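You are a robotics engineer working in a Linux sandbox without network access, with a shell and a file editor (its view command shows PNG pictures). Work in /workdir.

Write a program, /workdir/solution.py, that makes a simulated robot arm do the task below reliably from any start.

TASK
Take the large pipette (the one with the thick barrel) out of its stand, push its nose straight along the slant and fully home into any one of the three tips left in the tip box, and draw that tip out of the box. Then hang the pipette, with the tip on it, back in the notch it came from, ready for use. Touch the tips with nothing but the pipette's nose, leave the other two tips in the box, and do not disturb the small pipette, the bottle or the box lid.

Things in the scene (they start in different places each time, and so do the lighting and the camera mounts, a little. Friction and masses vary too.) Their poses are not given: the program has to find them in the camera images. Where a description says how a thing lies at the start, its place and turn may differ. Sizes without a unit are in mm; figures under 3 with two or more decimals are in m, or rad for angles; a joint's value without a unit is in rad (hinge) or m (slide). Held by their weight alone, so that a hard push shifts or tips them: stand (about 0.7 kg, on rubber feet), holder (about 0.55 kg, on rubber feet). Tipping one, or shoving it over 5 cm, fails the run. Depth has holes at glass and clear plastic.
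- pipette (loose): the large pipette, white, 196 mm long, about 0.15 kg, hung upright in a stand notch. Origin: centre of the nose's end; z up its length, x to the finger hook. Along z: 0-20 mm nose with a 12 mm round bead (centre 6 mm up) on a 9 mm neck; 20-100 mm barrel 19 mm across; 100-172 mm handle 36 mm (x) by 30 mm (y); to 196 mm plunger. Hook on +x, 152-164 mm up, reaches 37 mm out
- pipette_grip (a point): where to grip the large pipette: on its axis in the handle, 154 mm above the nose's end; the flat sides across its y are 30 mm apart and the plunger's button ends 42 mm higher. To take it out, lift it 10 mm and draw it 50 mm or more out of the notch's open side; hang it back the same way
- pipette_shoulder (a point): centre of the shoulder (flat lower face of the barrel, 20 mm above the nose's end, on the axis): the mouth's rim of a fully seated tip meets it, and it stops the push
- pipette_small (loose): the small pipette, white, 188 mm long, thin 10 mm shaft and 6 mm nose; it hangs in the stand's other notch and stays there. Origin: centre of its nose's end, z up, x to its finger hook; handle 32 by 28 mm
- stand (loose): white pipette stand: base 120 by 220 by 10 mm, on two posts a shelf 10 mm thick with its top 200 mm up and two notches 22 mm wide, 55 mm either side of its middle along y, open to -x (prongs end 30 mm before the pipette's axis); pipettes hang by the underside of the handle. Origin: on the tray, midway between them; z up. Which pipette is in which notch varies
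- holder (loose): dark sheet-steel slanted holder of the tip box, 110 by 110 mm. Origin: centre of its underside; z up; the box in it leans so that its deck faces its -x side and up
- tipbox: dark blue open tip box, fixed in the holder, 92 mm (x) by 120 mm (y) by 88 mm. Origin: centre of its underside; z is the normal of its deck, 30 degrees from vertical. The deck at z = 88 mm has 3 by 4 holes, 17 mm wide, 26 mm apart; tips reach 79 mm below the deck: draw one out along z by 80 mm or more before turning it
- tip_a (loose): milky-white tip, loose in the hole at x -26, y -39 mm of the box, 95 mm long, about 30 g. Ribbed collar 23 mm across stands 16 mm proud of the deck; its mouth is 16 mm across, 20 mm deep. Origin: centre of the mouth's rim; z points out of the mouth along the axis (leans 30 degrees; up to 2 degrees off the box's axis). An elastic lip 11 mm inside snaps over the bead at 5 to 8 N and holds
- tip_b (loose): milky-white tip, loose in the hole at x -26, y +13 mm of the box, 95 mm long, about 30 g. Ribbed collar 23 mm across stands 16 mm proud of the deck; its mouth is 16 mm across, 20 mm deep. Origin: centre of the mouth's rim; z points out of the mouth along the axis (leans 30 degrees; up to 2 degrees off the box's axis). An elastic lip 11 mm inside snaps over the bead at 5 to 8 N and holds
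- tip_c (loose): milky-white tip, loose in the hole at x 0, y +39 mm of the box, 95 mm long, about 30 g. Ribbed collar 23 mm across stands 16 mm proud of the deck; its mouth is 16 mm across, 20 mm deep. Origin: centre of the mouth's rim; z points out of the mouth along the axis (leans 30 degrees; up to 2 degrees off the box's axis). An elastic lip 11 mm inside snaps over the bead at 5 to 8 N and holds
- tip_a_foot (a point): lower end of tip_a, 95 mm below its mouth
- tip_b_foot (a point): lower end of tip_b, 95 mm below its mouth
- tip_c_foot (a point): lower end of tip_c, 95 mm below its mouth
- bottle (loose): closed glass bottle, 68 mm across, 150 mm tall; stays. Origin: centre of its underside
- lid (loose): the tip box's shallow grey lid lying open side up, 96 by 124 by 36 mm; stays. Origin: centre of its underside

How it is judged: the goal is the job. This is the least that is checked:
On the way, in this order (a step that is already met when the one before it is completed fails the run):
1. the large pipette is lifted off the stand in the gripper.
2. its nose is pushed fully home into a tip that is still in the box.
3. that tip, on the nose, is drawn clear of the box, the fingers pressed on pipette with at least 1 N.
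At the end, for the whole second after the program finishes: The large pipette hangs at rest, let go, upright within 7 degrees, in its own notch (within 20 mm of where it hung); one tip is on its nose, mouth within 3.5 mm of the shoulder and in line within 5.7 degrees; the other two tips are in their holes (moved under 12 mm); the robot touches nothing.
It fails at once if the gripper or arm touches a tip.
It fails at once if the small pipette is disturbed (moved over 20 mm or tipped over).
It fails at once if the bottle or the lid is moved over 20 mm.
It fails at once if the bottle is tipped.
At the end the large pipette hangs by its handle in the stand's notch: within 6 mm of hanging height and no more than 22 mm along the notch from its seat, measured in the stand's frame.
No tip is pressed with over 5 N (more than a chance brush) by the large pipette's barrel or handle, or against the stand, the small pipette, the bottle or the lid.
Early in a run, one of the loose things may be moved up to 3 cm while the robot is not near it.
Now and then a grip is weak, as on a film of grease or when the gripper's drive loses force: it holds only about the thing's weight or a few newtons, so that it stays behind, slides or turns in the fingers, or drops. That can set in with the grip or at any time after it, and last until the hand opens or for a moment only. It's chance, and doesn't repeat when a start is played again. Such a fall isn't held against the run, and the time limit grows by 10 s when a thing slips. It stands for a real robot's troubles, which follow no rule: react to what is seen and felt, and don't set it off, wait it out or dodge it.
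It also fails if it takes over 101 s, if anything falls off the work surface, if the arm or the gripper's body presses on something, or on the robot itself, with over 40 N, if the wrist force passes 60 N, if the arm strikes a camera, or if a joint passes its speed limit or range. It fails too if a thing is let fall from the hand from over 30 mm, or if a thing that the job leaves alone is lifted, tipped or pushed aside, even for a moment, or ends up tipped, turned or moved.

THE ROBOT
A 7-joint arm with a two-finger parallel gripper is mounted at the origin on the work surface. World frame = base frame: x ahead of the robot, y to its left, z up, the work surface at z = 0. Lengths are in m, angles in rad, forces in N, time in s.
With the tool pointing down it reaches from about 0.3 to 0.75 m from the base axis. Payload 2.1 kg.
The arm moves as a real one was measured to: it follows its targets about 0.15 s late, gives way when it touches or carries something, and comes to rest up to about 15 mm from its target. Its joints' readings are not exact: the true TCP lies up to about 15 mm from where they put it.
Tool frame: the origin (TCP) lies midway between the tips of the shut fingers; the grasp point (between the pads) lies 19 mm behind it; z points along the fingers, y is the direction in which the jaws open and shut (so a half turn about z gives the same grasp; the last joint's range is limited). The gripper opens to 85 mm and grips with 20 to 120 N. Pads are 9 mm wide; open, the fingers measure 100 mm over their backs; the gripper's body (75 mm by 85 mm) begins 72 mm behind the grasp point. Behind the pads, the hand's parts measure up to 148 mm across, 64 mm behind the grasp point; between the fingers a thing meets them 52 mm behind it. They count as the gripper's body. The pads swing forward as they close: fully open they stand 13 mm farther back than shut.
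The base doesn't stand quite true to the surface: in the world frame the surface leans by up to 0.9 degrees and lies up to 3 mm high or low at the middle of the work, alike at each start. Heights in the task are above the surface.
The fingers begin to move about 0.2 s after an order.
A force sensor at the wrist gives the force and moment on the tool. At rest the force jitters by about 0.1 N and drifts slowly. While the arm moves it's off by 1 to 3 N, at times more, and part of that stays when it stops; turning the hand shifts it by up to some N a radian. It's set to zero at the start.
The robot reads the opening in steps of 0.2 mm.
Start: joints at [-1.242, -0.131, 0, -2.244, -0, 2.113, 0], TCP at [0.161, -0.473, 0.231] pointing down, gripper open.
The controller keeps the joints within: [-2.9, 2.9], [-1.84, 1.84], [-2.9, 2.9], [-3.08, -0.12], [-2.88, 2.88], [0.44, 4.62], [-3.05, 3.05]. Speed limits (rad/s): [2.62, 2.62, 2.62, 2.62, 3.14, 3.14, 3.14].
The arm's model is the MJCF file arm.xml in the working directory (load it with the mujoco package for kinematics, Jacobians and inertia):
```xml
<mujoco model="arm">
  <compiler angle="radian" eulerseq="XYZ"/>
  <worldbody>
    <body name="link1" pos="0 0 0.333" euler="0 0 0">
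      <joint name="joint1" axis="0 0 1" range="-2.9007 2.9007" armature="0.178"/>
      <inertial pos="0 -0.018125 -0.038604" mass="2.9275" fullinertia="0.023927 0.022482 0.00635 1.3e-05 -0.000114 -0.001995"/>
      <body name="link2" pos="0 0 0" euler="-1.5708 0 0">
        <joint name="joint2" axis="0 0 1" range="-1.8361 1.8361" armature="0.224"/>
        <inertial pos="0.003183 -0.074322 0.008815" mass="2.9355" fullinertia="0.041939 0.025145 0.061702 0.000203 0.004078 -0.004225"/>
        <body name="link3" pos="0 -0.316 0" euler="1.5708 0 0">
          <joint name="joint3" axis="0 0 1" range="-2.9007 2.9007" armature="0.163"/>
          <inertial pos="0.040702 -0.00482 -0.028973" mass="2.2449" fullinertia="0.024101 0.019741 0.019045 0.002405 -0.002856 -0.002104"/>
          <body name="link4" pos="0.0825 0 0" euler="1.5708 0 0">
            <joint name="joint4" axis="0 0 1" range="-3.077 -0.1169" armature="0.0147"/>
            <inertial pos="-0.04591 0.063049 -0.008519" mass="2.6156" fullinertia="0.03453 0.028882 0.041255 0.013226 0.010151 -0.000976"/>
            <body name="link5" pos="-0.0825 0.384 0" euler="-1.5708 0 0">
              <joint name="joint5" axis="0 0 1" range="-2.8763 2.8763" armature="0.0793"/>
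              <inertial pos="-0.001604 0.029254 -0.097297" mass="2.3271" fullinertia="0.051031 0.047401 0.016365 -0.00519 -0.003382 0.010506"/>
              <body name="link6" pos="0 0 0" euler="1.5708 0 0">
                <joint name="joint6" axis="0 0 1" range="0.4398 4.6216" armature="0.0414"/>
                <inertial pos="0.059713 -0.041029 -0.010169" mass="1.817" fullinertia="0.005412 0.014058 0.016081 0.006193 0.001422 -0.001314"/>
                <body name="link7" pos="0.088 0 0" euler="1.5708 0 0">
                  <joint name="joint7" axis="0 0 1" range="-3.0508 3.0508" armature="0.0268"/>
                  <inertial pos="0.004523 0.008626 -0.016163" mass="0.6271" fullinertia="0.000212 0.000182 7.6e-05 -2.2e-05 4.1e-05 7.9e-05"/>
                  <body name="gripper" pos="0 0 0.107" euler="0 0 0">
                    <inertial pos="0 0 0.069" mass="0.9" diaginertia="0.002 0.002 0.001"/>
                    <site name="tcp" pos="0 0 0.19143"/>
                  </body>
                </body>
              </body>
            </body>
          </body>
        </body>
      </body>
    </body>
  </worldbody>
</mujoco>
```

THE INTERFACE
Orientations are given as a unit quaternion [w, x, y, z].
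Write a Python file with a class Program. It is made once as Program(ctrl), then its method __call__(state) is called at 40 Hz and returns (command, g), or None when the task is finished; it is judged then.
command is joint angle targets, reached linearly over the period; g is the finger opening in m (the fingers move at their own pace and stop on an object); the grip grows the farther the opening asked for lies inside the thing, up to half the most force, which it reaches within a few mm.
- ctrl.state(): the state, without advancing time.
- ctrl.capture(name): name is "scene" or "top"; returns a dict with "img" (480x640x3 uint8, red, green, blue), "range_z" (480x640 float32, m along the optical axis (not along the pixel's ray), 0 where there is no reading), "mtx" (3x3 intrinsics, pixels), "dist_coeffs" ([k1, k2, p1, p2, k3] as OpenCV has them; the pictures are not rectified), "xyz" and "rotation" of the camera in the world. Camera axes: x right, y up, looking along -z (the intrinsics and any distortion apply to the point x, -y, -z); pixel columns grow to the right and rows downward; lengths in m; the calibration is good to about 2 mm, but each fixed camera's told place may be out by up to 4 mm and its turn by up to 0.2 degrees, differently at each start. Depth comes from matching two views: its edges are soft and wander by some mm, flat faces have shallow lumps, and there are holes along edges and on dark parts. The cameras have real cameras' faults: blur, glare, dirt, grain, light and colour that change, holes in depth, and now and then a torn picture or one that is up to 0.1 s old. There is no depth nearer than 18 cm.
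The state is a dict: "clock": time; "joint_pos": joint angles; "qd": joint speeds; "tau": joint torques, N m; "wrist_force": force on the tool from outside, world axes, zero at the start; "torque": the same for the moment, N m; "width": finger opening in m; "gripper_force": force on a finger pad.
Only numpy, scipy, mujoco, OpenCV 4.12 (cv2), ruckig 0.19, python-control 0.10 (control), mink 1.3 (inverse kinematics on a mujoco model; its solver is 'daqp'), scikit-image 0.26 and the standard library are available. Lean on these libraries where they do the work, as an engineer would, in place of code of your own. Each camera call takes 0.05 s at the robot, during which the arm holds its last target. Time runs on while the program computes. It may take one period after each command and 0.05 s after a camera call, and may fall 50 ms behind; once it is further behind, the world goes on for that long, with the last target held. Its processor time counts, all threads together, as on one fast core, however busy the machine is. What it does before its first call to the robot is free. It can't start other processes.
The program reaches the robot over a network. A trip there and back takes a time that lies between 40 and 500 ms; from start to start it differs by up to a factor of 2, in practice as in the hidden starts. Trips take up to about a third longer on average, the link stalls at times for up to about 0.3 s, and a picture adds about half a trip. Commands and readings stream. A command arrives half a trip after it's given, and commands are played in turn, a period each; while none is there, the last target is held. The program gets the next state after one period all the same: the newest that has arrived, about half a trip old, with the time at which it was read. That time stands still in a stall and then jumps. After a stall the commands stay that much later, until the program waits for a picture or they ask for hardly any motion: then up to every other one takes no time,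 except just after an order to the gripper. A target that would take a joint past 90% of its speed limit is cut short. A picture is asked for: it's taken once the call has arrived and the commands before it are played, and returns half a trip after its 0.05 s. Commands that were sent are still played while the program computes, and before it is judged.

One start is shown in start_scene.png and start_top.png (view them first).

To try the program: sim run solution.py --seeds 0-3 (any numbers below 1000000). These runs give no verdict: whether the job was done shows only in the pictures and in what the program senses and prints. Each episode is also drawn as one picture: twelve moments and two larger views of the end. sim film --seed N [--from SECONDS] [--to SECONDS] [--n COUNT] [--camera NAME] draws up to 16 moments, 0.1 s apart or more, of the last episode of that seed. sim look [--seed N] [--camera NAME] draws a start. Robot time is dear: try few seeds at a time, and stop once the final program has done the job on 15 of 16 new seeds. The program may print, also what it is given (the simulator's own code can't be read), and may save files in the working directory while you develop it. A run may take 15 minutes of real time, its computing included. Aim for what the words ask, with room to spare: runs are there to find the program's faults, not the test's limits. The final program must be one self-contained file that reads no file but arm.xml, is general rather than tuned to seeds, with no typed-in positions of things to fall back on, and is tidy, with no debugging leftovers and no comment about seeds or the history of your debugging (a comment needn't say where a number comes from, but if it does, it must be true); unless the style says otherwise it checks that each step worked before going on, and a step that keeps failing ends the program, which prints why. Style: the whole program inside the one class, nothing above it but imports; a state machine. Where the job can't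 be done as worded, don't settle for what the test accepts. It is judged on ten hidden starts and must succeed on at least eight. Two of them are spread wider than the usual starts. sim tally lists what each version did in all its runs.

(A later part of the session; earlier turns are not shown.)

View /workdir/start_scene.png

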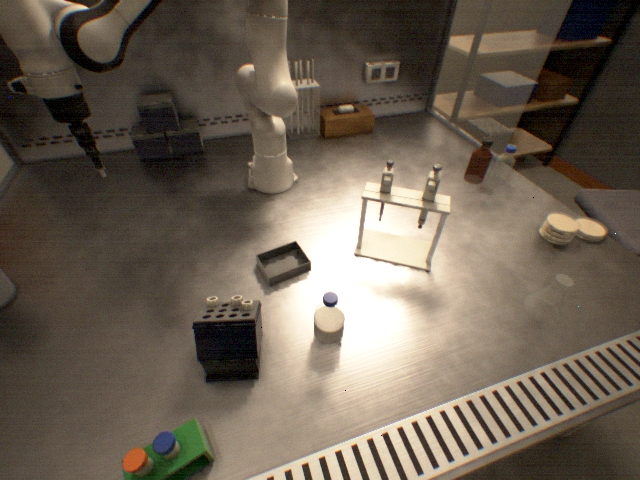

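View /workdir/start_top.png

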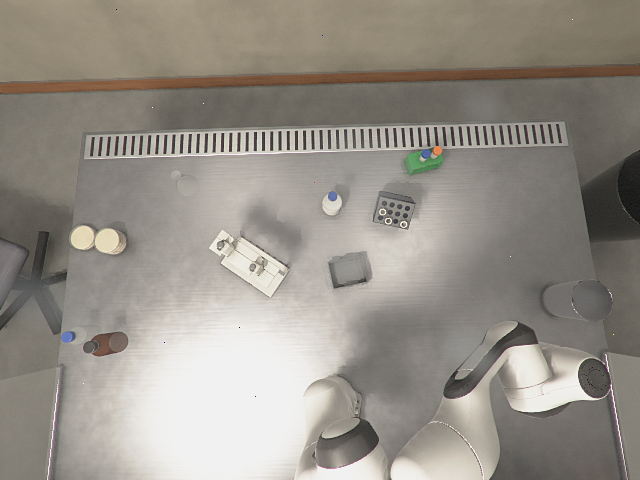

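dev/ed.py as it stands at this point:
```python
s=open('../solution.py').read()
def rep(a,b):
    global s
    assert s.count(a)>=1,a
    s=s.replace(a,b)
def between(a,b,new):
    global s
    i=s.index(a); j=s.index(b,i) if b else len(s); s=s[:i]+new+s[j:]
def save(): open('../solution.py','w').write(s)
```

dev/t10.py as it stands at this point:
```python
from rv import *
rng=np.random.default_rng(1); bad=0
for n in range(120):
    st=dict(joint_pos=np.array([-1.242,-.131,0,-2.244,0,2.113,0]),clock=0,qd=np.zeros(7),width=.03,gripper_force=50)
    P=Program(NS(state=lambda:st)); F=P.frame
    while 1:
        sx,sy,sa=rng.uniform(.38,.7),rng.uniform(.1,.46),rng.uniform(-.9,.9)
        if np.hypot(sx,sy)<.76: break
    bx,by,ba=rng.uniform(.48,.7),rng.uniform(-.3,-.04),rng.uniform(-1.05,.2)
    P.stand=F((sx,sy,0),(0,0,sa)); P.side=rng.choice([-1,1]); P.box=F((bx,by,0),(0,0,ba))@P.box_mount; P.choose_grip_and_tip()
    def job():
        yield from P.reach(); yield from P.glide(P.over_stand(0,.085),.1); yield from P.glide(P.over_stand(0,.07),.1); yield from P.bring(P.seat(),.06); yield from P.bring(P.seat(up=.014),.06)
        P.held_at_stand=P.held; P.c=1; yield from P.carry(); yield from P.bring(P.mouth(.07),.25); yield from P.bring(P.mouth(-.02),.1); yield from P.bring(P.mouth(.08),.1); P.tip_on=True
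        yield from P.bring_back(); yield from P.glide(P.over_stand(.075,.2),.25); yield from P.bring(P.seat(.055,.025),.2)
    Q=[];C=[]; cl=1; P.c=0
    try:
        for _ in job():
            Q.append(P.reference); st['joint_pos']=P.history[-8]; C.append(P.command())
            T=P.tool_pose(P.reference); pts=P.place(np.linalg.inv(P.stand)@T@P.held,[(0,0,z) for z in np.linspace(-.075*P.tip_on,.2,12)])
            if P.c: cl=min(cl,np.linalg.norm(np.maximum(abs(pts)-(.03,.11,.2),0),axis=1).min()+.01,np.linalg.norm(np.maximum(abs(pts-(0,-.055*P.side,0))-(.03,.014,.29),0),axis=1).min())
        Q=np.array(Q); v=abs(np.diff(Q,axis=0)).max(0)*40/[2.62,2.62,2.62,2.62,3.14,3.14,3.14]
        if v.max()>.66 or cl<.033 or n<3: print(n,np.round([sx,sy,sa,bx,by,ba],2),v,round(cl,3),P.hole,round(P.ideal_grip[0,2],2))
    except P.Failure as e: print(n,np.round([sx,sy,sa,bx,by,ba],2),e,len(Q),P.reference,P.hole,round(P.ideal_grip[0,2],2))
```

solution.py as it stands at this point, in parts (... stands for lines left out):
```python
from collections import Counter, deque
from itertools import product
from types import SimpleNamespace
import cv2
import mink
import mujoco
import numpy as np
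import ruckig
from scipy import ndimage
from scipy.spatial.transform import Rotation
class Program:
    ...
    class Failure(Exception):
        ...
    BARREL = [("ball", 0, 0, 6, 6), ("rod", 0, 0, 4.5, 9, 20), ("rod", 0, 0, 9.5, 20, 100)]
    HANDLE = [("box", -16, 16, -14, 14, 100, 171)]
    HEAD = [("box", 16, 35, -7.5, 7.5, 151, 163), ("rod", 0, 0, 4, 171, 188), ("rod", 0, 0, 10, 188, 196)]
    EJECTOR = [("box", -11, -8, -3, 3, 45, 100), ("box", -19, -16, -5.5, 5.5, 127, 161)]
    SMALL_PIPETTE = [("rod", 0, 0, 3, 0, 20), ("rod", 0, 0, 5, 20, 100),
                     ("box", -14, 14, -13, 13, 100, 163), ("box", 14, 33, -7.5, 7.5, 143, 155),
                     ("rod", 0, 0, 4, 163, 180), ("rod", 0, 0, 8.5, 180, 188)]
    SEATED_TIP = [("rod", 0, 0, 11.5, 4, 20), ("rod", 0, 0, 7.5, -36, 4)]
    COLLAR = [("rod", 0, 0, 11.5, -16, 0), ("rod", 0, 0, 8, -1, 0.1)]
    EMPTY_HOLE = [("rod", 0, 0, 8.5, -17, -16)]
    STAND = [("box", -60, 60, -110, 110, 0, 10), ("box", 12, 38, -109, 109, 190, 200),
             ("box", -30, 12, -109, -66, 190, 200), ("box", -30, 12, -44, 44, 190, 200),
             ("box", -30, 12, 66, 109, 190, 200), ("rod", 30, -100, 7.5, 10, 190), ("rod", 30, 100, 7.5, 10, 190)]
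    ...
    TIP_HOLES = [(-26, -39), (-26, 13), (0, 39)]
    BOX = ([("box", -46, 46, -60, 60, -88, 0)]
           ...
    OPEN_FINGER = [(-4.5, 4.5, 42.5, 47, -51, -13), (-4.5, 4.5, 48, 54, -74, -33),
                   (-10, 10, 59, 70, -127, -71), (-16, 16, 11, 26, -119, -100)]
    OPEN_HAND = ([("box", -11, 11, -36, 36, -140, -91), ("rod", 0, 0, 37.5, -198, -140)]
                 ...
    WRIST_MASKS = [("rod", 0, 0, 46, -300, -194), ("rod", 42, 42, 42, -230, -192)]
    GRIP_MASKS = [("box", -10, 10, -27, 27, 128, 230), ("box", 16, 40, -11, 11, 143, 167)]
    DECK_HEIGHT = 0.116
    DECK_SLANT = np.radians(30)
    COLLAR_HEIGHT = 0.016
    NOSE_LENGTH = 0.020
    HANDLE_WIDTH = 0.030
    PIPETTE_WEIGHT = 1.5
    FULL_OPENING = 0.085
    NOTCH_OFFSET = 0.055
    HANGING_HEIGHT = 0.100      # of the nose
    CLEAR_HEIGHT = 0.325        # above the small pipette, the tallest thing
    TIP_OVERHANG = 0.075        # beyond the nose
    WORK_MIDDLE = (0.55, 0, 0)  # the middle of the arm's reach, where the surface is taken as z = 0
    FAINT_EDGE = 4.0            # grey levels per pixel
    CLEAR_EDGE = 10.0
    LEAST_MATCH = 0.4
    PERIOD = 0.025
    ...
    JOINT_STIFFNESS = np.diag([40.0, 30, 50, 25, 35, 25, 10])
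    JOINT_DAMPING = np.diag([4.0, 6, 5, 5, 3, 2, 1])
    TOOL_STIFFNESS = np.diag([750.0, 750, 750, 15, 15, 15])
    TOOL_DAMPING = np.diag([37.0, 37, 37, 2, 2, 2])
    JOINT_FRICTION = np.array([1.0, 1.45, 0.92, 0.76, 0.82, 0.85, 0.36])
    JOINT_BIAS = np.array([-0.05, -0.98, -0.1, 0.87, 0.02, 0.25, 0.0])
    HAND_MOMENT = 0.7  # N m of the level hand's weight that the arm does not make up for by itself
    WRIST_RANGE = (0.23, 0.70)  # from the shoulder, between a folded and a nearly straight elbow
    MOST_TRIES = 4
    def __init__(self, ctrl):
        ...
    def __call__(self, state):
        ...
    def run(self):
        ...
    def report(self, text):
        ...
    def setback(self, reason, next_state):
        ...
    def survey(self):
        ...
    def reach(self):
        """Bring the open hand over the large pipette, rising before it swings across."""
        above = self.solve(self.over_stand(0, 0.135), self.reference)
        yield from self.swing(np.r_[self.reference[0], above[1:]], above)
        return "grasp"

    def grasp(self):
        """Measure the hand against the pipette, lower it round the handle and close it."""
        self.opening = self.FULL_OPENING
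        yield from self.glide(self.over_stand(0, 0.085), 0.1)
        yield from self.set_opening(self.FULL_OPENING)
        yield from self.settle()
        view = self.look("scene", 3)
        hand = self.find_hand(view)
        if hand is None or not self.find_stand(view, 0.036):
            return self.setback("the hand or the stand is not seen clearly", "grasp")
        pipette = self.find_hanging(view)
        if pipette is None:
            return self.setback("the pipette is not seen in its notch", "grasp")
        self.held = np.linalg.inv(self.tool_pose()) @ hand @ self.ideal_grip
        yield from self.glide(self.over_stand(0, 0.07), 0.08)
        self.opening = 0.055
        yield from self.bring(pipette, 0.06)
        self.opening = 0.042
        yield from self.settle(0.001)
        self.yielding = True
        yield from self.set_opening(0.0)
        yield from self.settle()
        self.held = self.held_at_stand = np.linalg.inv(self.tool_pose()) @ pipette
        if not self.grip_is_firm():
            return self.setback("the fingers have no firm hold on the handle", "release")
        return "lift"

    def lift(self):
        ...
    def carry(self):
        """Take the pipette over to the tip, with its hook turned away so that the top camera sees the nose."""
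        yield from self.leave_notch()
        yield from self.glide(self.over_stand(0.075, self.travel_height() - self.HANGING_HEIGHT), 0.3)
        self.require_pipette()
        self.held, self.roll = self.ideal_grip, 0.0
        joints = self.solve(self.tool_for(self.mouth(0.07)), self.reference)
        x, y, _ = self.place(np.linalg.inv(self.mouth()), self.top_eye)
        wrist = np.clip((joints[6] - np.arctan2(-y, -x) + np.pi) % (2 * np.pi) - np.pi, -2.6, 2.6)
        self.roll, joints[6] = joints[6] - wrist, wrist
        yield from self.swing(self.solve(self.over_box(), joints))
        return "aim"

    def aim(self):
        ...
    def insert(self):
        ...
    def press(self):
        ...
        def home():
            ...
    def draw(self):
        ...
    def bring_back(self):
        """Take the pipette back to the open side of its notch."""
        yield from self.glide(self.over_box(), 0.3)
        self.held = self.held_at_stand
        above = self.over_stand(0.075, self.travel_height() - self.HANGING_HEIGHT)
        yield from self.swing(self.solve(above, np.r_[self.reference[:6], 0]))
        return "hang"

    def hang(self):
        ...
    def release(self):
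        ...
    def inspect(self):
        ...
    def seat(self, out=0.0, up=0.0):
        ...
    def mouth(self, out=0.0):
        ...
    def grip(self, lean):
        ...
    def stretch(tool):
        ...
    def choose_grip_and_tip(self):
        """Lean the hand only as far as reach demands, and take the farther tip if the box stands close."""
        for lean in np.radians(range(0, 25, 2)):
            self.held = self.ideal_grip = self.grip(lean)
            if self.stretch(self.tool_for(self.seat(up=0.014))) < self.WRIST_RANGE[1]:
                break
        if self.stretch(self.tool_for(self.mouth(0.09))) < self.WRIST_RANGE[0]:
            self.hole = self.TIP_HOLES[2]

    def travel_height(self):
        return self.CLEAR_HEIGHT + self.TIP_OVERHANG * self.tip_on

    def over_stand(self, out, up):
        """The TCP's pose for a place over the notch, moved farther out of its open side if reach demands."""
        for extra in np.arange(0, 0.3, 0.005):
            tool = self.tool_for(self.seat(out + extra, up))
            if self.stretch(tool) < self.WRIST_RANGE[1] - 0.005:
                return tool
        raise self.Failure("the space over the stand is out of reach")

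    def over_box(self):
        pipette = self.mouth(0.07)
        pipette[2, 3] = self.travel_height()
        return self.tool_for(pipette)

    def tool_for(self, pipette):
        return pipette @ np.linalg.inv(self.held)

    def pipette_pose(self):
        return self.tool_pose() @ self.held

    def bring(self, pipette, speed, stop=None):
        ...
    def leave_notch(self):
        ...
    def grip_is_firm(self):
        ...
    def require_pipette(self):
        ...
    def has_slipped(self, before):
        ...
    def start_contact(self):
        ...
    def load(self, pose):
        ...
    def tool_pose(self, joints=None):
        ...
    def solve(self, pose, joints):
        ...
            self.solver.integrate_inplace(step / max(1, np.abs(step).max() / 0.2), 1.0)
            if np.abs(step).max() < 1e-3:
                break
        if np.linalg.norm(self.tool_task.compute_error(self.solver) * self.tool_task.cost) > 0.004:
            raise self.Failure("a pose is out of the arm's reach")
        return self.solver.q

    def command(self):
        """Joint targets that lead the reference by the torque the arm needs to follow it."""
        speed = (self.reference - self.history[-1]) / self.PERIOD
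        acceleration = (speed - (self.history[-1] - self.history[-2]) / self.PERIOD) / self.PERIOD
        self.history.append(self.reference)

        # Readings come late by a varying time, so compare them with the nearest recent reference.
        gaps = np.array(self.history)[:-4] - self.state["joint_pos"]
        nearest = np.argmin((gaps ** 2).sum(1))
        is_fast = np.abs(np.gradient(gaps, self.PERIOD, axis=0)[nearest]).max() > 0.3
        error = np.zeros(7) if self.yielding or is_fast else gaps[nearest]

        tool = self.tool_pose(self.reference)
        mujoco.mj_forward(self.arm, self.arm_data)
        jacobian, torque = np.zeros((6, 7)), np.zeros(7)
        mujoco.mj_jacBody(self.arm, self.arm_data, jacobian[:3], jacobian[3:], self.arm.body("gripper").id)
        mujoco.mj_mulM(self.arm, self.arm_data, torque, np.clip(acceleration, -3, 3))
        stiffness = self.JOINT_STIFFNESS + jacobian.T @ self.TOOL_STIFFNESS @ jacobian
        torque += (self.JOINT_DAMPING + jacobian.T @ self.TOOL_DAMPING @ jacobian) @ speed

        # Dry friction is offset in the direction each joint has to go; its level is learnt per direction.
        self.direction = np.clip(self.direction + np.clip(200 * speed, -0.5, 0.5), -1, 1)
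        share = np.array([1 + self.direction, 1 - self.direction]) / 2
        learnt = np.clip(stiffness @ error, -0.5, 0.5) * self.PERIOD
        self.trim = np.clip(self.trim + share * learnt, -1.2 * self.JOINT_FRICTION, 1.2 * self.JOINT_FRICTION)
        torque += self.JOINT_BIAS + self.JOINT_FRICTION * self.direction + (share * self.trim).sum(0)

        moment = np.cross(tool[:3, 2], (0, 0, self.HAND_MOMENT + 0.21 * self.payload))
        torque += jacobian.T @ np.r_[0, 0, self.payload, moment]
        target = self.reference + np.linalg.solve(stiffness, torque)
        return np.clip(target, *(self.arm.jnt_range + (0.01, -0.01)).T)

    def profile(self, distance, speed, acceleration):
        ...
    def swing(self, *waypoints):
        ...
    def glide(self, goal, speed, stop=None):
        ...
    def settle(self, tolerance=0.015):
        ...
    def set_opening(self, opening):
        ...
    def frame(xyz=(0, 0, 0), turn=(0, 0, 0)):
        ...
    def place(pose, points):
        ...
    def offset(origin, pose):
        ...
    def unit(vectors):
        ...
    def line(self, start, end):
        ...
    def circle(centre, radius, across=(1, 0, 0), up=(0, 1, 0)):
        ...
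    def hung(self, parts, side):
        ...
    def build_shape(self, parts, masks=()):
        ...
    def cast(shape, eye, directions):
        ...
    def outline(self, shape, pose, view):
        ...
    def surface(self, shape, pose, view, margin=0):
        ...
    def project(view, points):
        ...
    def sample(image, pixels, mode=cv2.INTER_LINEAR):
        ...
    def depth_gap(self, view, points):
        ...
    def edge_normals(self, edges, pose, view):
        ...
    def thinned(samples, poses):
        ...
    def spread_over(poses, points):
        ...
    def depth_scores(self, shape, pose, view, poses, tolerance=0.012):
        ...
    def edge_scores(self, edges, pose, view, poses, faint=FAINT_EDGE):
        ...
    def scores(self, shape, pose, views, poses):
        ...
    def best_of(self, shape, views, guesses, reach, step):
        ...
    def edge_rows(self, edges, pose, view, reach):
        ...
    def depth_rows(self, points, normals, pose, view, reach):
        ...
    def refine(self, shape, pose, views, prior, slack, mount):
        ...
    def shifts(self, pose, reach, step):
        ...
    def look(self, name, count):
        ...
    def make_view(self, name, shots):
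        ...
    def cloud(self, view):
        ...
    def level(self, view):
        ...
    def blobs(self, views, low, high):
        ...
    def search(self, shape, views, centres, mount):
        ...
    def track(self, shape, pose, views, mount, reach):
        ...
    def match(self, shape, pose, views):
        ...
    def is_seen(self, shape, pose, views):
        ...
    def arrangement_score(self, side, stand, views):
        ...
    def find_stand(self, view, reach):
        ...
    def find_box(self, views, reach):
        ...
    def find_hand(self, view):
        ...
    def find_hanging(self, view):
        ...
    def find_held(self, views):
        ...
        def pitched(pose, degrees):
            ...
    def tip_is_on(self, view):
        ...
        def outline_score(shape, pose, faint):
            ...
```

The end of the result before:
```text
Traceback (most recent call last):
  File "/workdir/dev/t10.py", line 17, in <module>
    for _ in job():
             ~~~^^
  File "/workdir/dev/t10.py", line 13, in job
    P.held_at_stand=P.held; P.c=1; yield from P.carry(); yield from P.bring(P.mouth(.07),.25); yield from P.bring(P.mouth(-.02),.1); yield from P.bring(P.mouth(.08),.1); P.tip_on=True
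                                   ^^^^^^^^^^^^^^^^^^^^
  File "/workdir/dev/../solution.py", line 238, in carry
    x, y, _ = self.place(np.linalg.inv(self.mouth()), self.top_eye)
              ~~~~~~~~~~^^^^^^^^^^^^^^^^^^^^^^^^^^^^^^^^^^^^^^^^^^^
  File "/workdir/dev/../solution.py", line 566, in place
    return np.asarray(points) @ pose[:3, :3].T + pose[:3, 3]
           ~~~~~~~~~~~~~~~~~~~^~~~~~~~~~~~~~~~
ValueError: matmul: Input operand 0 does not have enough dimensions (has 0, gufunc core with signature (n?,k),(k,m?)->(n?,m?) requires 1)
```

```bash
cd /workdir/dev; sed -i 's/F=P.frame$/F=P.frame; P.top_eye=np.array([.3,.035,1.3])/' t10.py; OMP_NUM_THREADS=1 python t10.py
```

```text
0 [ 0.54  0.44 -0.64  0.69 -0.22 -0.52] the space over the stand is out of reach 706 [-0.273 -0.329  0.    -1.918 -0.142  2.095 -2.719] (-26, -39) 0.0
1 [ 0.51  0.3  -0.85  0.65 -0.16 -0.64] the space over the stand is out of reach 698 [-0.085 -0.461  0.    -2.018 -0.293  1.998 -2.49 ] (-26, -39) 0.0
2 [ 0.63  0.21 -0.08  0.51 -0.2  -0.8 ] [0.521 0.286 0.009 0.38  0.073 0.253 0.631] 0.01 (-26, -39) 0.0
3 [ 0.62  0.2  -0.03  0.7  -0.05 -0.14] [0.51  0.199 0.008 0.376 0.006 0.248 0.636] 0.01 (-26, -39) 0.0
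4 [ 0.55  0.2  -0.61  0.69 -0.17 -0.91] [0.513 0.094 0.009 0.305 0.113 0.241 0.635] 0.01 (-26, -39) 0.0
5 [ 0.63  0.32  0.75  0.49 -0.16 -0.48] [0.532 0.357 0.009 0.396 0.025 0.25  0.637] 0.01 (-26, -39) 0.0
6 [ 0.4   0.33  0.63  0.61 -0.23 -0.  ] [0.547 0.101 0.01  0.294 0.095 0.243 0.384] 0.01 (-26, -39) 0.0
7 [ 0.54  0.37 -0.63  0.66 -0.12 -0.07] the space over the stand is out of reach 340 [ 0.7    0.465  0.    -1.384 -0.     1.849  1.334] (-26, -39) 0.0
8 [ 0.44  0.39 -0.56  0.5  -0.08  0.03] the space over the stand is out of reach 676 [-0.494 -0.897 -0.    -2.304  0.262  1.862  2.268] (-26, -39) 0.0
9 [ 0.53  0.2  -0.89  0.62 -0.11 -0.01] the space over the stand is out of reach 646 [-0.395 -0.533 -0.    -2.086  0.214  2.034  2.203] (-26, -39) 0.0
10 [ 0.47  0.18  0.25  0.66 -0.05 -0.86] [0.511 0.083 0.009 0.299 0.209 0.246 0.608] 0.01 (-26, -39) 0.0
11 [ 0.67  0.25  0.16  0.49 -0.12  0.1 ] [0.513 0.387 0.01  0.458 0.12  0.254 0.539] 0.01 (-26, -39) 0.0
12 [ 0.46  0.38 -0.52  0.66 -0.28 -0.02] [1.387 0.45  1.134 0.306 1.758 0.707 0.889] 0.01 (-26, -39) 0.0
13 [ 0.5   0.21  0.34  0.52 -0.2  -1.04] [0.518 0.183 0.01  0.31  0.167 0.241 0.633] 0.01 (-26, -39) 0.0
14 [ 0.46  0.25 -0.71  0.62 -0.2  -0.14] [0.532 0.253 0.01  0.38  0.075 0.262 0.311] 0.01 (-26, -39) 0.0
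15 [ 0.52  0.41  0.24  0.66 -0.21 -0.37] [0.543 0.277 0.01  0.418 0.004 0.281 0.634] 0.01 (-26, -39) 0.0
16 [ 0.44  0.46 -0.46  0.54 -0.28 -0.73] the space over the stand is out of reach 337 [ 0.905  0.397  0.    -1.488 -0.     1.885  1.367] (-26, -39) 0.0
17 [ 0.6   0.15 -0.22  0.57 -0.13 -0.48] [0.516 0.215 0.008 0.331 0.064 0.243 0.636] 0.01 (-26, -39) 0.0
18 [ 0.57  0.4   0.41  0.56 -0.18 -0.59] [0.534 0.271 0.009 0.35  0.066 0.248 0.636] 0.01 (-26, -39) 0.0
19 [ 0.45  0.2  -0.33  0.55 -0.15  0.16] [0.518 0.107 0.01  0.304 0.142 0.247 0.308] 0.01 (-26, -39) 0.0
20 [ 0.63  0.38  0.47  0.61 -0.06 -0.19] [0.53  0.308 0.01  0.409 0.01  0.247 0.633] 0.01 (-26, -39) 0.0
21 [ 0.4   0.28 -0.52  0.51 -0.17 -0.07] [0.539 0.238 0.009 0.319 0.084 0.241 0.277] 0.01 (-26, -39) 0.0
22 [ 0.47  0.38  0.05  0.51 -0.05 -0.55] [0.542 0.264 0.009 0.328 0.076 0.244 0.637] 0.01 (-26, -39) 0.0
23 [ 0.65  0.14  0.42  0.52 -0.2  -0.76] [0.501 0.352 0.01  0.42  0.09  0.247 0.636] 0.01 (-26, -39) 0.0
24 [ 0.65  0.24  0.85  0.62 -0.12 -0.4 ] [0.526 0.292 0.009 0.403 0.052 0.246 0.637] 0.01 (-26, -39) 0.0
25 [ 0.51  0.44 -0.54  0.7  -0.1  -0.6 ] the space over the stand is out of reach 694 [ 0.03  -0.322  0.    -1.889 -0.328  1.984 -2.18 ] (-26, -39) 0.0
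26 [ 0.59  0.24 -0.21  0.59 -0.3  -0.43] [0.529 0.309 0.01  0.445 0.033 0.292 0.529] 0.01 (-26, -39) 0.0
27 [ 0.47  0.37 -0.1   0.53 -0.06 -1.03] [0.543 0.231 0.008 0.326 0.142 0.246 0.636] 0.01 (-26, -39) 0.0
28 [ 0.48  0.46 -0.43  0.67 -0.14 -0.04] the space over the stand is out of reach 350 [ 0.869  0.472  0.    -1.373 -0.     1.845  1.297] (-26, -39) 0.0
29 [ 0.5   0.37 -0.85  0.58 -0.2  -0.45] the space over the stand is out of reach 329 [ 0.733  0.389  0.    -1.5   -0.     1.889  1.586] (-26, -39) 0.0
30 [ 0.42  0.18  0.11  0.57 -0.09 -0.29] [0.517 0.147 0.008 0.32  0.025 0.25  0.631] 0.01 (-26, -39) 0.0
31 [ 0.61  0.32 -0.38  0.65 -0.23 -0.96] the space over the stand is out of reach 692 [-0.081 -0.279  0.    -1.828 -0.414  1.877 -1.851] (-26, -39) 0.0
32 [ 0.69  0.29  0.49  0.6  -0.14 -1.01] [0.531 0.321 0.008 0.455 0.193 0.228 0.636] 0.01 (-26, -39) 0.0
33 [ 0.6   0.31 -0.61  0.69 -0.26 -0.41] [0.527 0.222 0.009 0.39  0.002 0.34  0.534] 0.01 (-26, -39) 0.0
34 [ 0.43  0.36 -0.4   0.51 -0.29 -0.83] [0.542 0.176 0.009 0.349 0.071 0.246 0.633] 0.01 (-26, -39) 0.0
35 [ 0.55  0.26  0.82  0.69 -0.09 -0.21] [0.521 0.151 0.007 0.384 0.007 0.248 0.631] 0.01 (-26, -39) 0.0
36 [ 0.42  0.23 -0.73  0.61 -0.23 -0.72] [0.533 0.115 0.01  0.313 0.072 0.242 0.635] 0.01 (-26, -39) 0.0
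37 [ 0.41  0.37  0.27  0.61 -0.29 -0.51] [0.537 0.117 0.007 0.298 0.005 0.249 0.635] 0.01 (-26, -39) 0.0
38 [ 0.6   0.16 -0.21  0.48 -0.28 -0.78] [0.507 0.207 0.008 0.326 0.061 0.24  0.635] 0.01 (-26, -39) 0.0
39 [ 0.53  0.42 -0.33  0.48 -0.09 -0.97] [0.538 0.253 0.01  0.329 0.121 0.246 0.636] 0.01 (-26, -39) 0.0
40 [ 0.41  0.45  0.46  0.55 -0.27 -0.57] [0.542 0.223 0.01  0.317 0.024 0.246 0.636] 0.01 (-26, -39) 0.0
41 [ 0.66  0.25 -0.75  0.68 -0.14 -0.9 ] the space over the stand is out of reach 662 [ 0.106 -0.206  0.    -1.743 -0.451  1.81  -1.598] (-26, -39) 0.0
42 [ 0.42  0.27 -0.73  0.62 -0.14 -1.01] [0.536 0.109 0.009 0.334 0.107 0.243 0.634] 0.01 (-26, -39) 0.0
43 [ 0.6   0.16 -0.86  0.49 -0.05 -0.24] the space over the stand is out of reach 687 [-0.1   -1.008  0.    -2.367 -0.074  1.878 -2.631] (-26, -39) 0.0
44 [ 0.68  0.23  0.46  0.49 -0.26 -0.7 ] [0.511 0.375 0.01  0.455 0.053 0.241 0.631] 0.01 (-26, -39) 0.0
45 [ 0.56  0.28 -0.14  0.61 -0.05 -0.48] [0.532 0.209 0.009 0.33  0.073 0.247 0.634] 0.01 (-26, -39) 0.0
46 [ 0.65  0.12 -0.21  0.6  -0.14 -0.74] [0.514 0.24  0.01  0.388 0.095 0.25  0.633] 0.01 (-26, -39) 0.0
47 [ 0.4   0.12 -0.52  0.51 -0.04 -1.05] [0.506 0.154 0.01  0.311 0.149 0.246 0.634] 0.01 (-26, -39) 0.0
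48 [ 0.5   0.12  0.25  0.49 -0.28 -0.95] [0.504 0.146 0.009 0.316 0.089 0.244 0.633] 0.01 (-26, -39) 0.0
49 [ 0.56  0.39 -0.42  0.54 -0.09 -0.12] [0.535 0.387 0.01  0.456 0.041 0.25  0.447] 0.01 (-26, -39) 0.0
50 [ 0.42  0.39  0.6   0.52 -0.14 -0.8 ] [0.545 0.226 0.009 0.319 0.111 0.24  0.636] 0.01 (-26, -39) 0.0
51 [ 0.54  0.29 -0.04  0.6  -0.24 -0.08] [0.525 0.172 0.01  0.318 0.114 0.24  0.423] 0.01 (-26, -39) 0.0
52 [ 0.47  0.43  0.03  0.55 -0.25 -0.44] [0.545 0.321 0.009 0.417 0.024 0.255 0.429] 0.01 (-26, -39) 0.0
53 [ 0.58  0.28 -0.83  0.66 -0.29 -0.02] [0.525 0.137 0.01  0.381 0.116 0.246 0.331] 0.01 (-26, -39) 0.0
54 [ 0.43  0.26 -0.11  0.62 -0.2  -0.21] [0.538 0.148 0.01  0.299 0.054 0.244 0.44 ] 0.01 (-26, -39) 0.0
55 [ 0.49  0.3  -0.13  0.51 -0.05 -0.19] [0.536 0.335 0.757 0.363 0.95  0.241 0.634] 0.01 (-26, -39) 0.0
56 [ 0.65  0.23  0.8   0.66 -0.05 -0.8 ] [0.522 0.259 0.008 0.416 0.211 0.244 0.481] 0.01 (-26, -39) 0.0
57 [ 0.5   0.32 -0.45  0.5  -0.18 -0.25] [0.532 0.322 0.008 0.377 0.055 0.241 0.408] 0.01 (-26, -39) 0.0
58 [ 0.5   0.46 -0.17  0.55 -0.09 -0.47] [0.541 0.216 0.01  0.327 0.067 0.246 0.636] 0.01 (-26, -39) 0.0
59 [ 0.47  0.44  0.83  0.62 -0.23 -0.16] [0.541 0.225 0.009 0.355 0.071 0.241 0.63 ] 0.01 (-26, -39) 0.0
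60 [ 0.45  0.22  0.08  0.57 -0.21  0.17] [0.531 0.093 0.009 0.297 0.126 0.243 0.267] 0.01 (-26, -39) 0.0
61 [ 0.58  0.11 -0.73  0.53 -0.04 -0.14] [0.505 0.396 0.01  0.449 0.005 0.248 0.631] 0.01 (-26, -39) 0.0
62 [ 0.66  0.12  0.33  0.58 -0.19 -0.16] [0.497 0.277 0.009 0.411 0.066 0.246 0.636] 0.01 (-26, -39) 0.0
63 [ 0.54  0.19 -0.2   0.6  -0.26 -0.7 ] [0.513 0.119 0.009 0.301 0.063 0.24  0.635] 0.01 (-26, -39) 0.0
64 [ 0.51  0.27  0.54  0.62 -0.15  0.04] [0.524 0.162 0.01  0.314 0.099 0.239 0.636] 0.01 (-26, -39) 0.0
65 [ 0.41  0.24 -0.65  0.6  -0.15 -0.89] [0.527 0.094 0.008 0.304 0.093 0.245 0.636] 0.01 (-26, -39) 0.0
66 [ 0.61  0.3  -0.14  0.68 -0.08 -0.77] [0.524 0.155 0.01  0.314 0.132 0.243 0.631] 0.01 (-26, -39) 0.0
67 [ 0.67  0.16  0.46  0.55 -0.21 -0.36] [0.504 0.298 0.008 0.455 0.028 0.258 0.632] 0.01 (-26, -39) 0.0
68 [ 0.68  0.1  -0.61  0.64 -0.2  -0.69] [0.499 0.16  0.008 0.34  0.076 0.245 0.633] 0.01 (-26, -39) 0.0
69 [ 0.46  0.36  0.84  0.65 -0.12 -0.15] [0.544 0.132 0.009 0.307 0.032 0.248 0.636] 0.01 (-26, -39) 0.0
70 [ 0.64  0.2   0.23  0.66 -0.07  0.08] [0.511 0.223 0.01  0.357 0.07  0.243 0.632] 0.01 (-26, -39) 0.0
71 [ 0.41  0.24 -0.08  0.68 -0.19 -0.72] [0.535 0.101 0.008 0.293 0.081 0.243 0.636] 0.01 (-26, -39) 0.0
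72 [ 0.39  0.2   0.51  0.48 -0.26 -0.66] [0.535 0.154 0.008 0.326 0.037 0.25  0.634] 0.01 (-26, -39) 0.0
73 [ 0.5   0.42 -0.53  0.6  -0.1   0.11] the space over the stand is out of reach 333 [ 0.803  0.428  0.    -1.441 -0.     1.869  1.329] (-26, -39) 0.0
74 [ 0.66  0.15  0.53  0.63 -0.19 -1.02] [0.504 0.304 0.009 0.456 0.194 0.254 0.493] 0.01 (-26, -39) 0.0
75 [ 0.62  0.13 -0.34  0.54 -0.11 -0.6 ] [0.503 0.222 0.008 0.34  0.072 0.24  0.631] 0.01 (-26, -39) 0.0
76 [ 0.41  0.23 -0.31  0.64 -0.22 -0.18] [0.527 0.113 0.008 0.298 0.072 0.272 0.439] 0.01 (-26, -39) 0.0
77 [ 0.66  0.36 -0.17  0.59 -0.18  0.04] [0.539 0.308 0.009 0.414 0.078 0.24  0.302] 0.01 (-26, -39) 0.17
78 [ 0.42  0.25  0.06  0.58 -0.14 -0.43] [0.527 0.139 0.009 0.315 0.045 0.248 0.636] 0.01 (-26, -39) 0.0
79 [ 0.6   0.22  0.19  0.64 -0.27 -0.64] [0.515 0.155 0.009 0.364 0.058 0.242 0.635] 0.01 (-26, -39) 0.0
80 [ 0.39  0.4   0.78  0.68 -0.11 -0.21] [0.548 0.115 0.009 0.298 0.006 0.248 0.636] 0.01 (-26, -39) 0.0
81 [ 0.56  0.38  0.    0.53 -0.28  0.09] [0.541 0.214 0.008 0.349 0.107 0.24  0.16 ] 0.01 (-26, -39) 0.0
82 [ 0.62  0.16  0.58  0.55 -0.13 -0.6 ] [0.52  0.295 0.009 0.366 0.08  0.24  0.635] 0.01 (-26, -39) 0.0
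83 [ 0.44  0.13 -0.77  0.5  -0.28 -0.01] [0.509 0.123 0.008 0.305 0.131 0.246 0.286] 0.01 (-26, -39) 0.0
84 [ 0.55  0.15  0.04  0.6  -0.17 -0.79] [0.504 0.131 0.01  0.301 0.11  0.24  0.63 ] 0.01 (-26, -39) 0.0
85 [ 0.66  0.24  0.01  0.68 -0.24 -0.14] [0.513 0.248 0.009 0.419 0.093 0.335 0.631] 0.01 (-26, -39) 0.0
86 [ 0.53  0.38 -0.25  0.6  -0.2   0.03] [0.541 0.259 0.009 0.377 0.097 0.243 0.22 ] 0.01 (-26, -39) 0.0
87 [ 0.58  0.45  0.42  0.66 -0.07 -0.71] [0.542 0.266 0.01  0.396 0.132 0.216 0.636] 0.01 (-26, -39) 0.0
88 [ 0.7   0.24 -0.01  0.52 -0.09 -0.63] [0.513 0.36  0.009 0.424 0.091 0.248 0.634] 0.01 (-26, -39) 0.0
89 [ 0.45  0.23 -0.21  0.53 -0.29 -0.09] [0.531 0.112 0.008 0.298 0.103 0.241 0.187] 0.01 (-26, -39) 0.0
90 [ 0.68  0.18 -0.61  0.56 -0.28 -0.24] the space over the stand is out of reach 682 [-0.716 -0.538 -0.    -2.085  0.257  2.007  1.912] (-26, -39) 0.0
91 [ 0.56  0.43  0.65  0.68 -0.06 -0.31] [0.534 0.233 0.01  0.368 0.053 0.255 0.634] 0.01 (-26, -39) 0.0
92 [ 0.54  0.11 -0.72  0.6  -0.08 -0.51] [0.502 0.125 0.009 0.309 0.074 0.242 0.637] 0.01 (-26, -39) 0.0
93 [ 0.45  0.37 -0.61  0.52 -0.23 -0.29] [0.541 0.231 0.01  0.316 0.062 0.242 0.304] 0.01 (-26, -39) 0.0
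94 [ 0.65  0.18  0.18  0.6  -0.18 -0.32] [0.522 0.272 0.009 0.364 0.016 0.248 0.632] 0.01 (-26, -39) 0.0
95 [ 0.45  0.28 -0.72  0.59 -0.09  0.2 ] [0.537 0.278 0.008 0.396 0.12  0.246 0.321] 0.01 (-26, -39) 0.0
96 [ 0.53  0.21  0.14  0.56 -0.27 -0.39] [0.526 0.235 0.008 0.333 0.043 0.25  0.634] 0.01 (-26, -39) 0.0
97 [ 0.46  0.14 -0.11  0.66 -0.24  0.01] [0.521 0.096 0.008 0.293 0.124 0.244 0.365] 0.01 (-26, -39) 0.0
98 [ 0.61  0.17  0.24  0.66 -0.06 -0.85] [0.521 0.205 0.008 0.373 0.193 0.24  0.634] 0.01 (-26, -39) 0.0
99 [ 0.63  0.19 -0.37  0.69 -0.21 -0.69] [0.519 0.203 0.01  0.392 0.079 0.262 0.634] 0.01 (-26, -39) 0.0
100 [ 0.61  0.15 -0.03  0.56 -0.16 -0.3 ] [0.505 0.264 0.008 0.342 0.02  0.241 0.632] 0.01 (-26, -39) 0.0
101 [ 0.52  0.42  0.6   0.69 -0.18 -0.14] [0.543 0.206 0.01  0.347 0.057 0.275 0.623] 0.01 (-26, -39) 0.0
102 [ 0.52  0.2   0.27  0.69 -0.09 -0.69] [0.528 0.093 0.008 0.299 0.128 0.24  0.633] 0.01 (-26, -39) 0.0
103 [ 0.63  0.35  0.65  0.51 -0.08 -0.51] [0.526 0.397 0.008 0.453 0.08  0.235 0.635] 0.01 (-26, -39) 0.0
104 [ 0.47  0.22  0.89  0.69 -0.28 -0.66] [0.531 0.103 0.008 0.293 0.063 0.245 0.632] 0.01 (-26, -39) 0.0
105 [ 0.39  0.11 -0.82  0.67 -0.21 -0.65] [0.518 0.106 0.009 0.302 0.074 0.244 0.636] 0.01 (-26, -39) 0.0
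106 [ 0.63  0.21  0.43  0.56 -0.22 -0.57] [0.525 0.268 0.008 0.355 0.048 0.243 0.636] 0.01 (-26, -39) 0.0
107 [ 0.4   0.41  0.66  0.58 -0.12  0.03] [0.541 0.206 0.01  0.306 0.093 0.24  0.637] 0.01 (-26, -39) 0.0
108 [ 0.51  0.36  0.46  0.5  -0.26 -0.11] [0.541 0.221 0.01  0.363 0.093 0.24  0.333] 0.01 (-26, -39) 0.0
109 [ 0.44  0.4   0.54  0.55 -0.21 -0.91] [0.546 0.2   0.01  0.333 0.108 0.239 0.635] 0.01 (-26, -39) 0.0
110 [ 0.52  0.14  0.08  0.62 -0.15 -0.96] [0.52  0.094 0.008 0.298 0.16  0.241 0.634] 0.01 (-26, -39) 0.0
111 [ 0.62  0.15  0.17  0.66 -0.25  0.09] [0.519 0.167 0.009 0.366 0.154 0.266 0.497] 0.01 (-26, -39) 0.0
112 [ 0.47  0.34  0.77  0.49 -0.09 -0.75] [0.533 0.338 0.01  0.381 0.157 0.24  0.629] 0.01 (-26, -39) 0.0
113 [ 0.59  0.39 -0.18  0.58 -0.06 -0.96] [0.54  0.254 0.01  0.352 0.134 0.207 0.637] 0.01 (-26, -39) 0.0
114 [ 0.43  0.45  0.74  0.51 -0.05 -0.72] [0.541 0.344 0.01  0.411 0.157 0.239 0.637] 0.01 (-26, -39) 0.0
115 [ 0.67  0.11 -0.88  0.55 -0.06 -0.06] the space over the stand is out of reach 324 [ 0.268  0.492  0.    -1.342 -0.     1.834  1.151] (-26, -39) 0.0
116 [ 0.5   0.41 -0.35  0.56 -0.25  0.15] the space over the stand is out of reach 701 [ 2.001 -1.776 -0.093 -1.789 -1.815  0.608  2.518] (-26, -39) 0.0
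117 [ 0.53  0.2   0.84  0.57 -0.25 -0.52] [0.526 0.133 0.009 0.309 0.02  0.247 0.634] 0.01 (-26, -39) 0.0
118 [ 0.61  0.38 -0.7   0.69 -0.12 -0.97] the space over the stand is out of reach 674 [ 0.16  -0.137  0.    -1.658 -0.477  1.741 -1.433] (-26, -39) 0.0
119 [ 0.53  0.31  0.7   0.59 -0.28  0.12] [0.538 0.109 0.009 0.334 0.123 0.239 0.392] 0.01 (-26, -39) 0.0
```

```bash
cd /workdir/dev; python - <<'E'
from ed import *
between("    def over_stand(","    def over_box",'''    def over_stand(self, out, up):
        """The TCP's pose for a place over the notch, drawn toward its open side if reach demands.

        Well above the stand it is drawn toward the robot too.
        """
        tool = self.tool_for(self.seat(out, up))
        away = self.unit(self.stand[:3, 0] + (up > 0.1) * self.unit(tool[:3, 3] * (1, 1, 0)))
        for _ in range(70):
            if self.stretch(tool) < self.WRIST_RANGE[1]:
                return tool
            tool[:3, 3] -= 0.005 * away
        raise self.Failure("the space over the stand is out of reach")

''')
rep("if self.stretch(self.tool_for(self.seat(up=0.014))) < self.WRIST_RANGE[1]:","places = self.seat(up=0.014), self.seat(out=0.04, up=0.085)\n            if max(self.stretch(self.tool_for(place)) for place in places) < self.WRIST_RANGE[1]:")
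rep("self.solve(self.over_stand(0, 0.135), self.reference)","self.posture(self.over_stand(0, 0.135))")
rep("self.solve(self.tool_for(self.mouth(0.07)), self.reference)","self.posture(self.tool_for(self.mouth(0.07)))")
rep("self.solve(above, np.r_[self.reference[:6], 0])","self.posture(above)")
rep("    def command(",'''    def posture(self, pose):
        """Joints for a distant pose, solved from an elbow-up posture that faces it."""
        heading = np.arctan2(pose[1, 3], pose[0, 3])
        return self.solve(pose, np.array([heading, 0, 0, -1.8, 0, 1.8, heading - np.arctan2(pose[1, 0], pose[0, 0])]))

    def command(''')
rep('''        self.held = np.linalg.inv(self.tool_pose()) @ hand @ self.ideal_grip
''','''        self.choose_grip()
        self.held = np.linalg.inv(self.tool_pose()) @ hand @ self.ideal_grip
''')
rep("choose_grip_and_tip","choose_grip")
rep(", and take the farther tip if the box stands close","")
rep('''        if self.stretch(self.tool_for(self.mouth(0.09))) < self.WRIST_RANGE[0]:
            self.hole = self.TIP_HOLES[2]
''','')
rep('''self.ideal_grip, 0.0
''','''self.ideal_grip, 0.0
        if self.stretch(self.tool_for(self.mouth(0.09))) < self.WRIST_RANGE[0]:
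            self.hole = self.TIP_HOLES[2]  # the tip farthest from the robot
''')
save()
E
sed -i 's/if P.c: cl=/if P.c and pts[-1,2]>.33: cl=/; s/.min()+.01,/.min()+.01,/; s/cl<.033/cl<.03/; s/range(120)/range(200)/' t10.py; OMP_NUM_THREADS=1 python t10.py | head -40
```

```text
Traceback (most recent call last):
  File "/workdir/dev/t10.py", line 10, in <module>
    P.stand=F((sx,sy,0),(0,0,sa)); P.side=rng.choice([-1,1]); P.box=F((bx,by,0),(0,0,ba))@P.box_mount; P.choose_grip_and_tip()
                                                                                                       ^^^^^^^^^^^^^^^^^^^^^
AttributeError: 'Program' object has no attribute 'choose_grip_and_tip'
```

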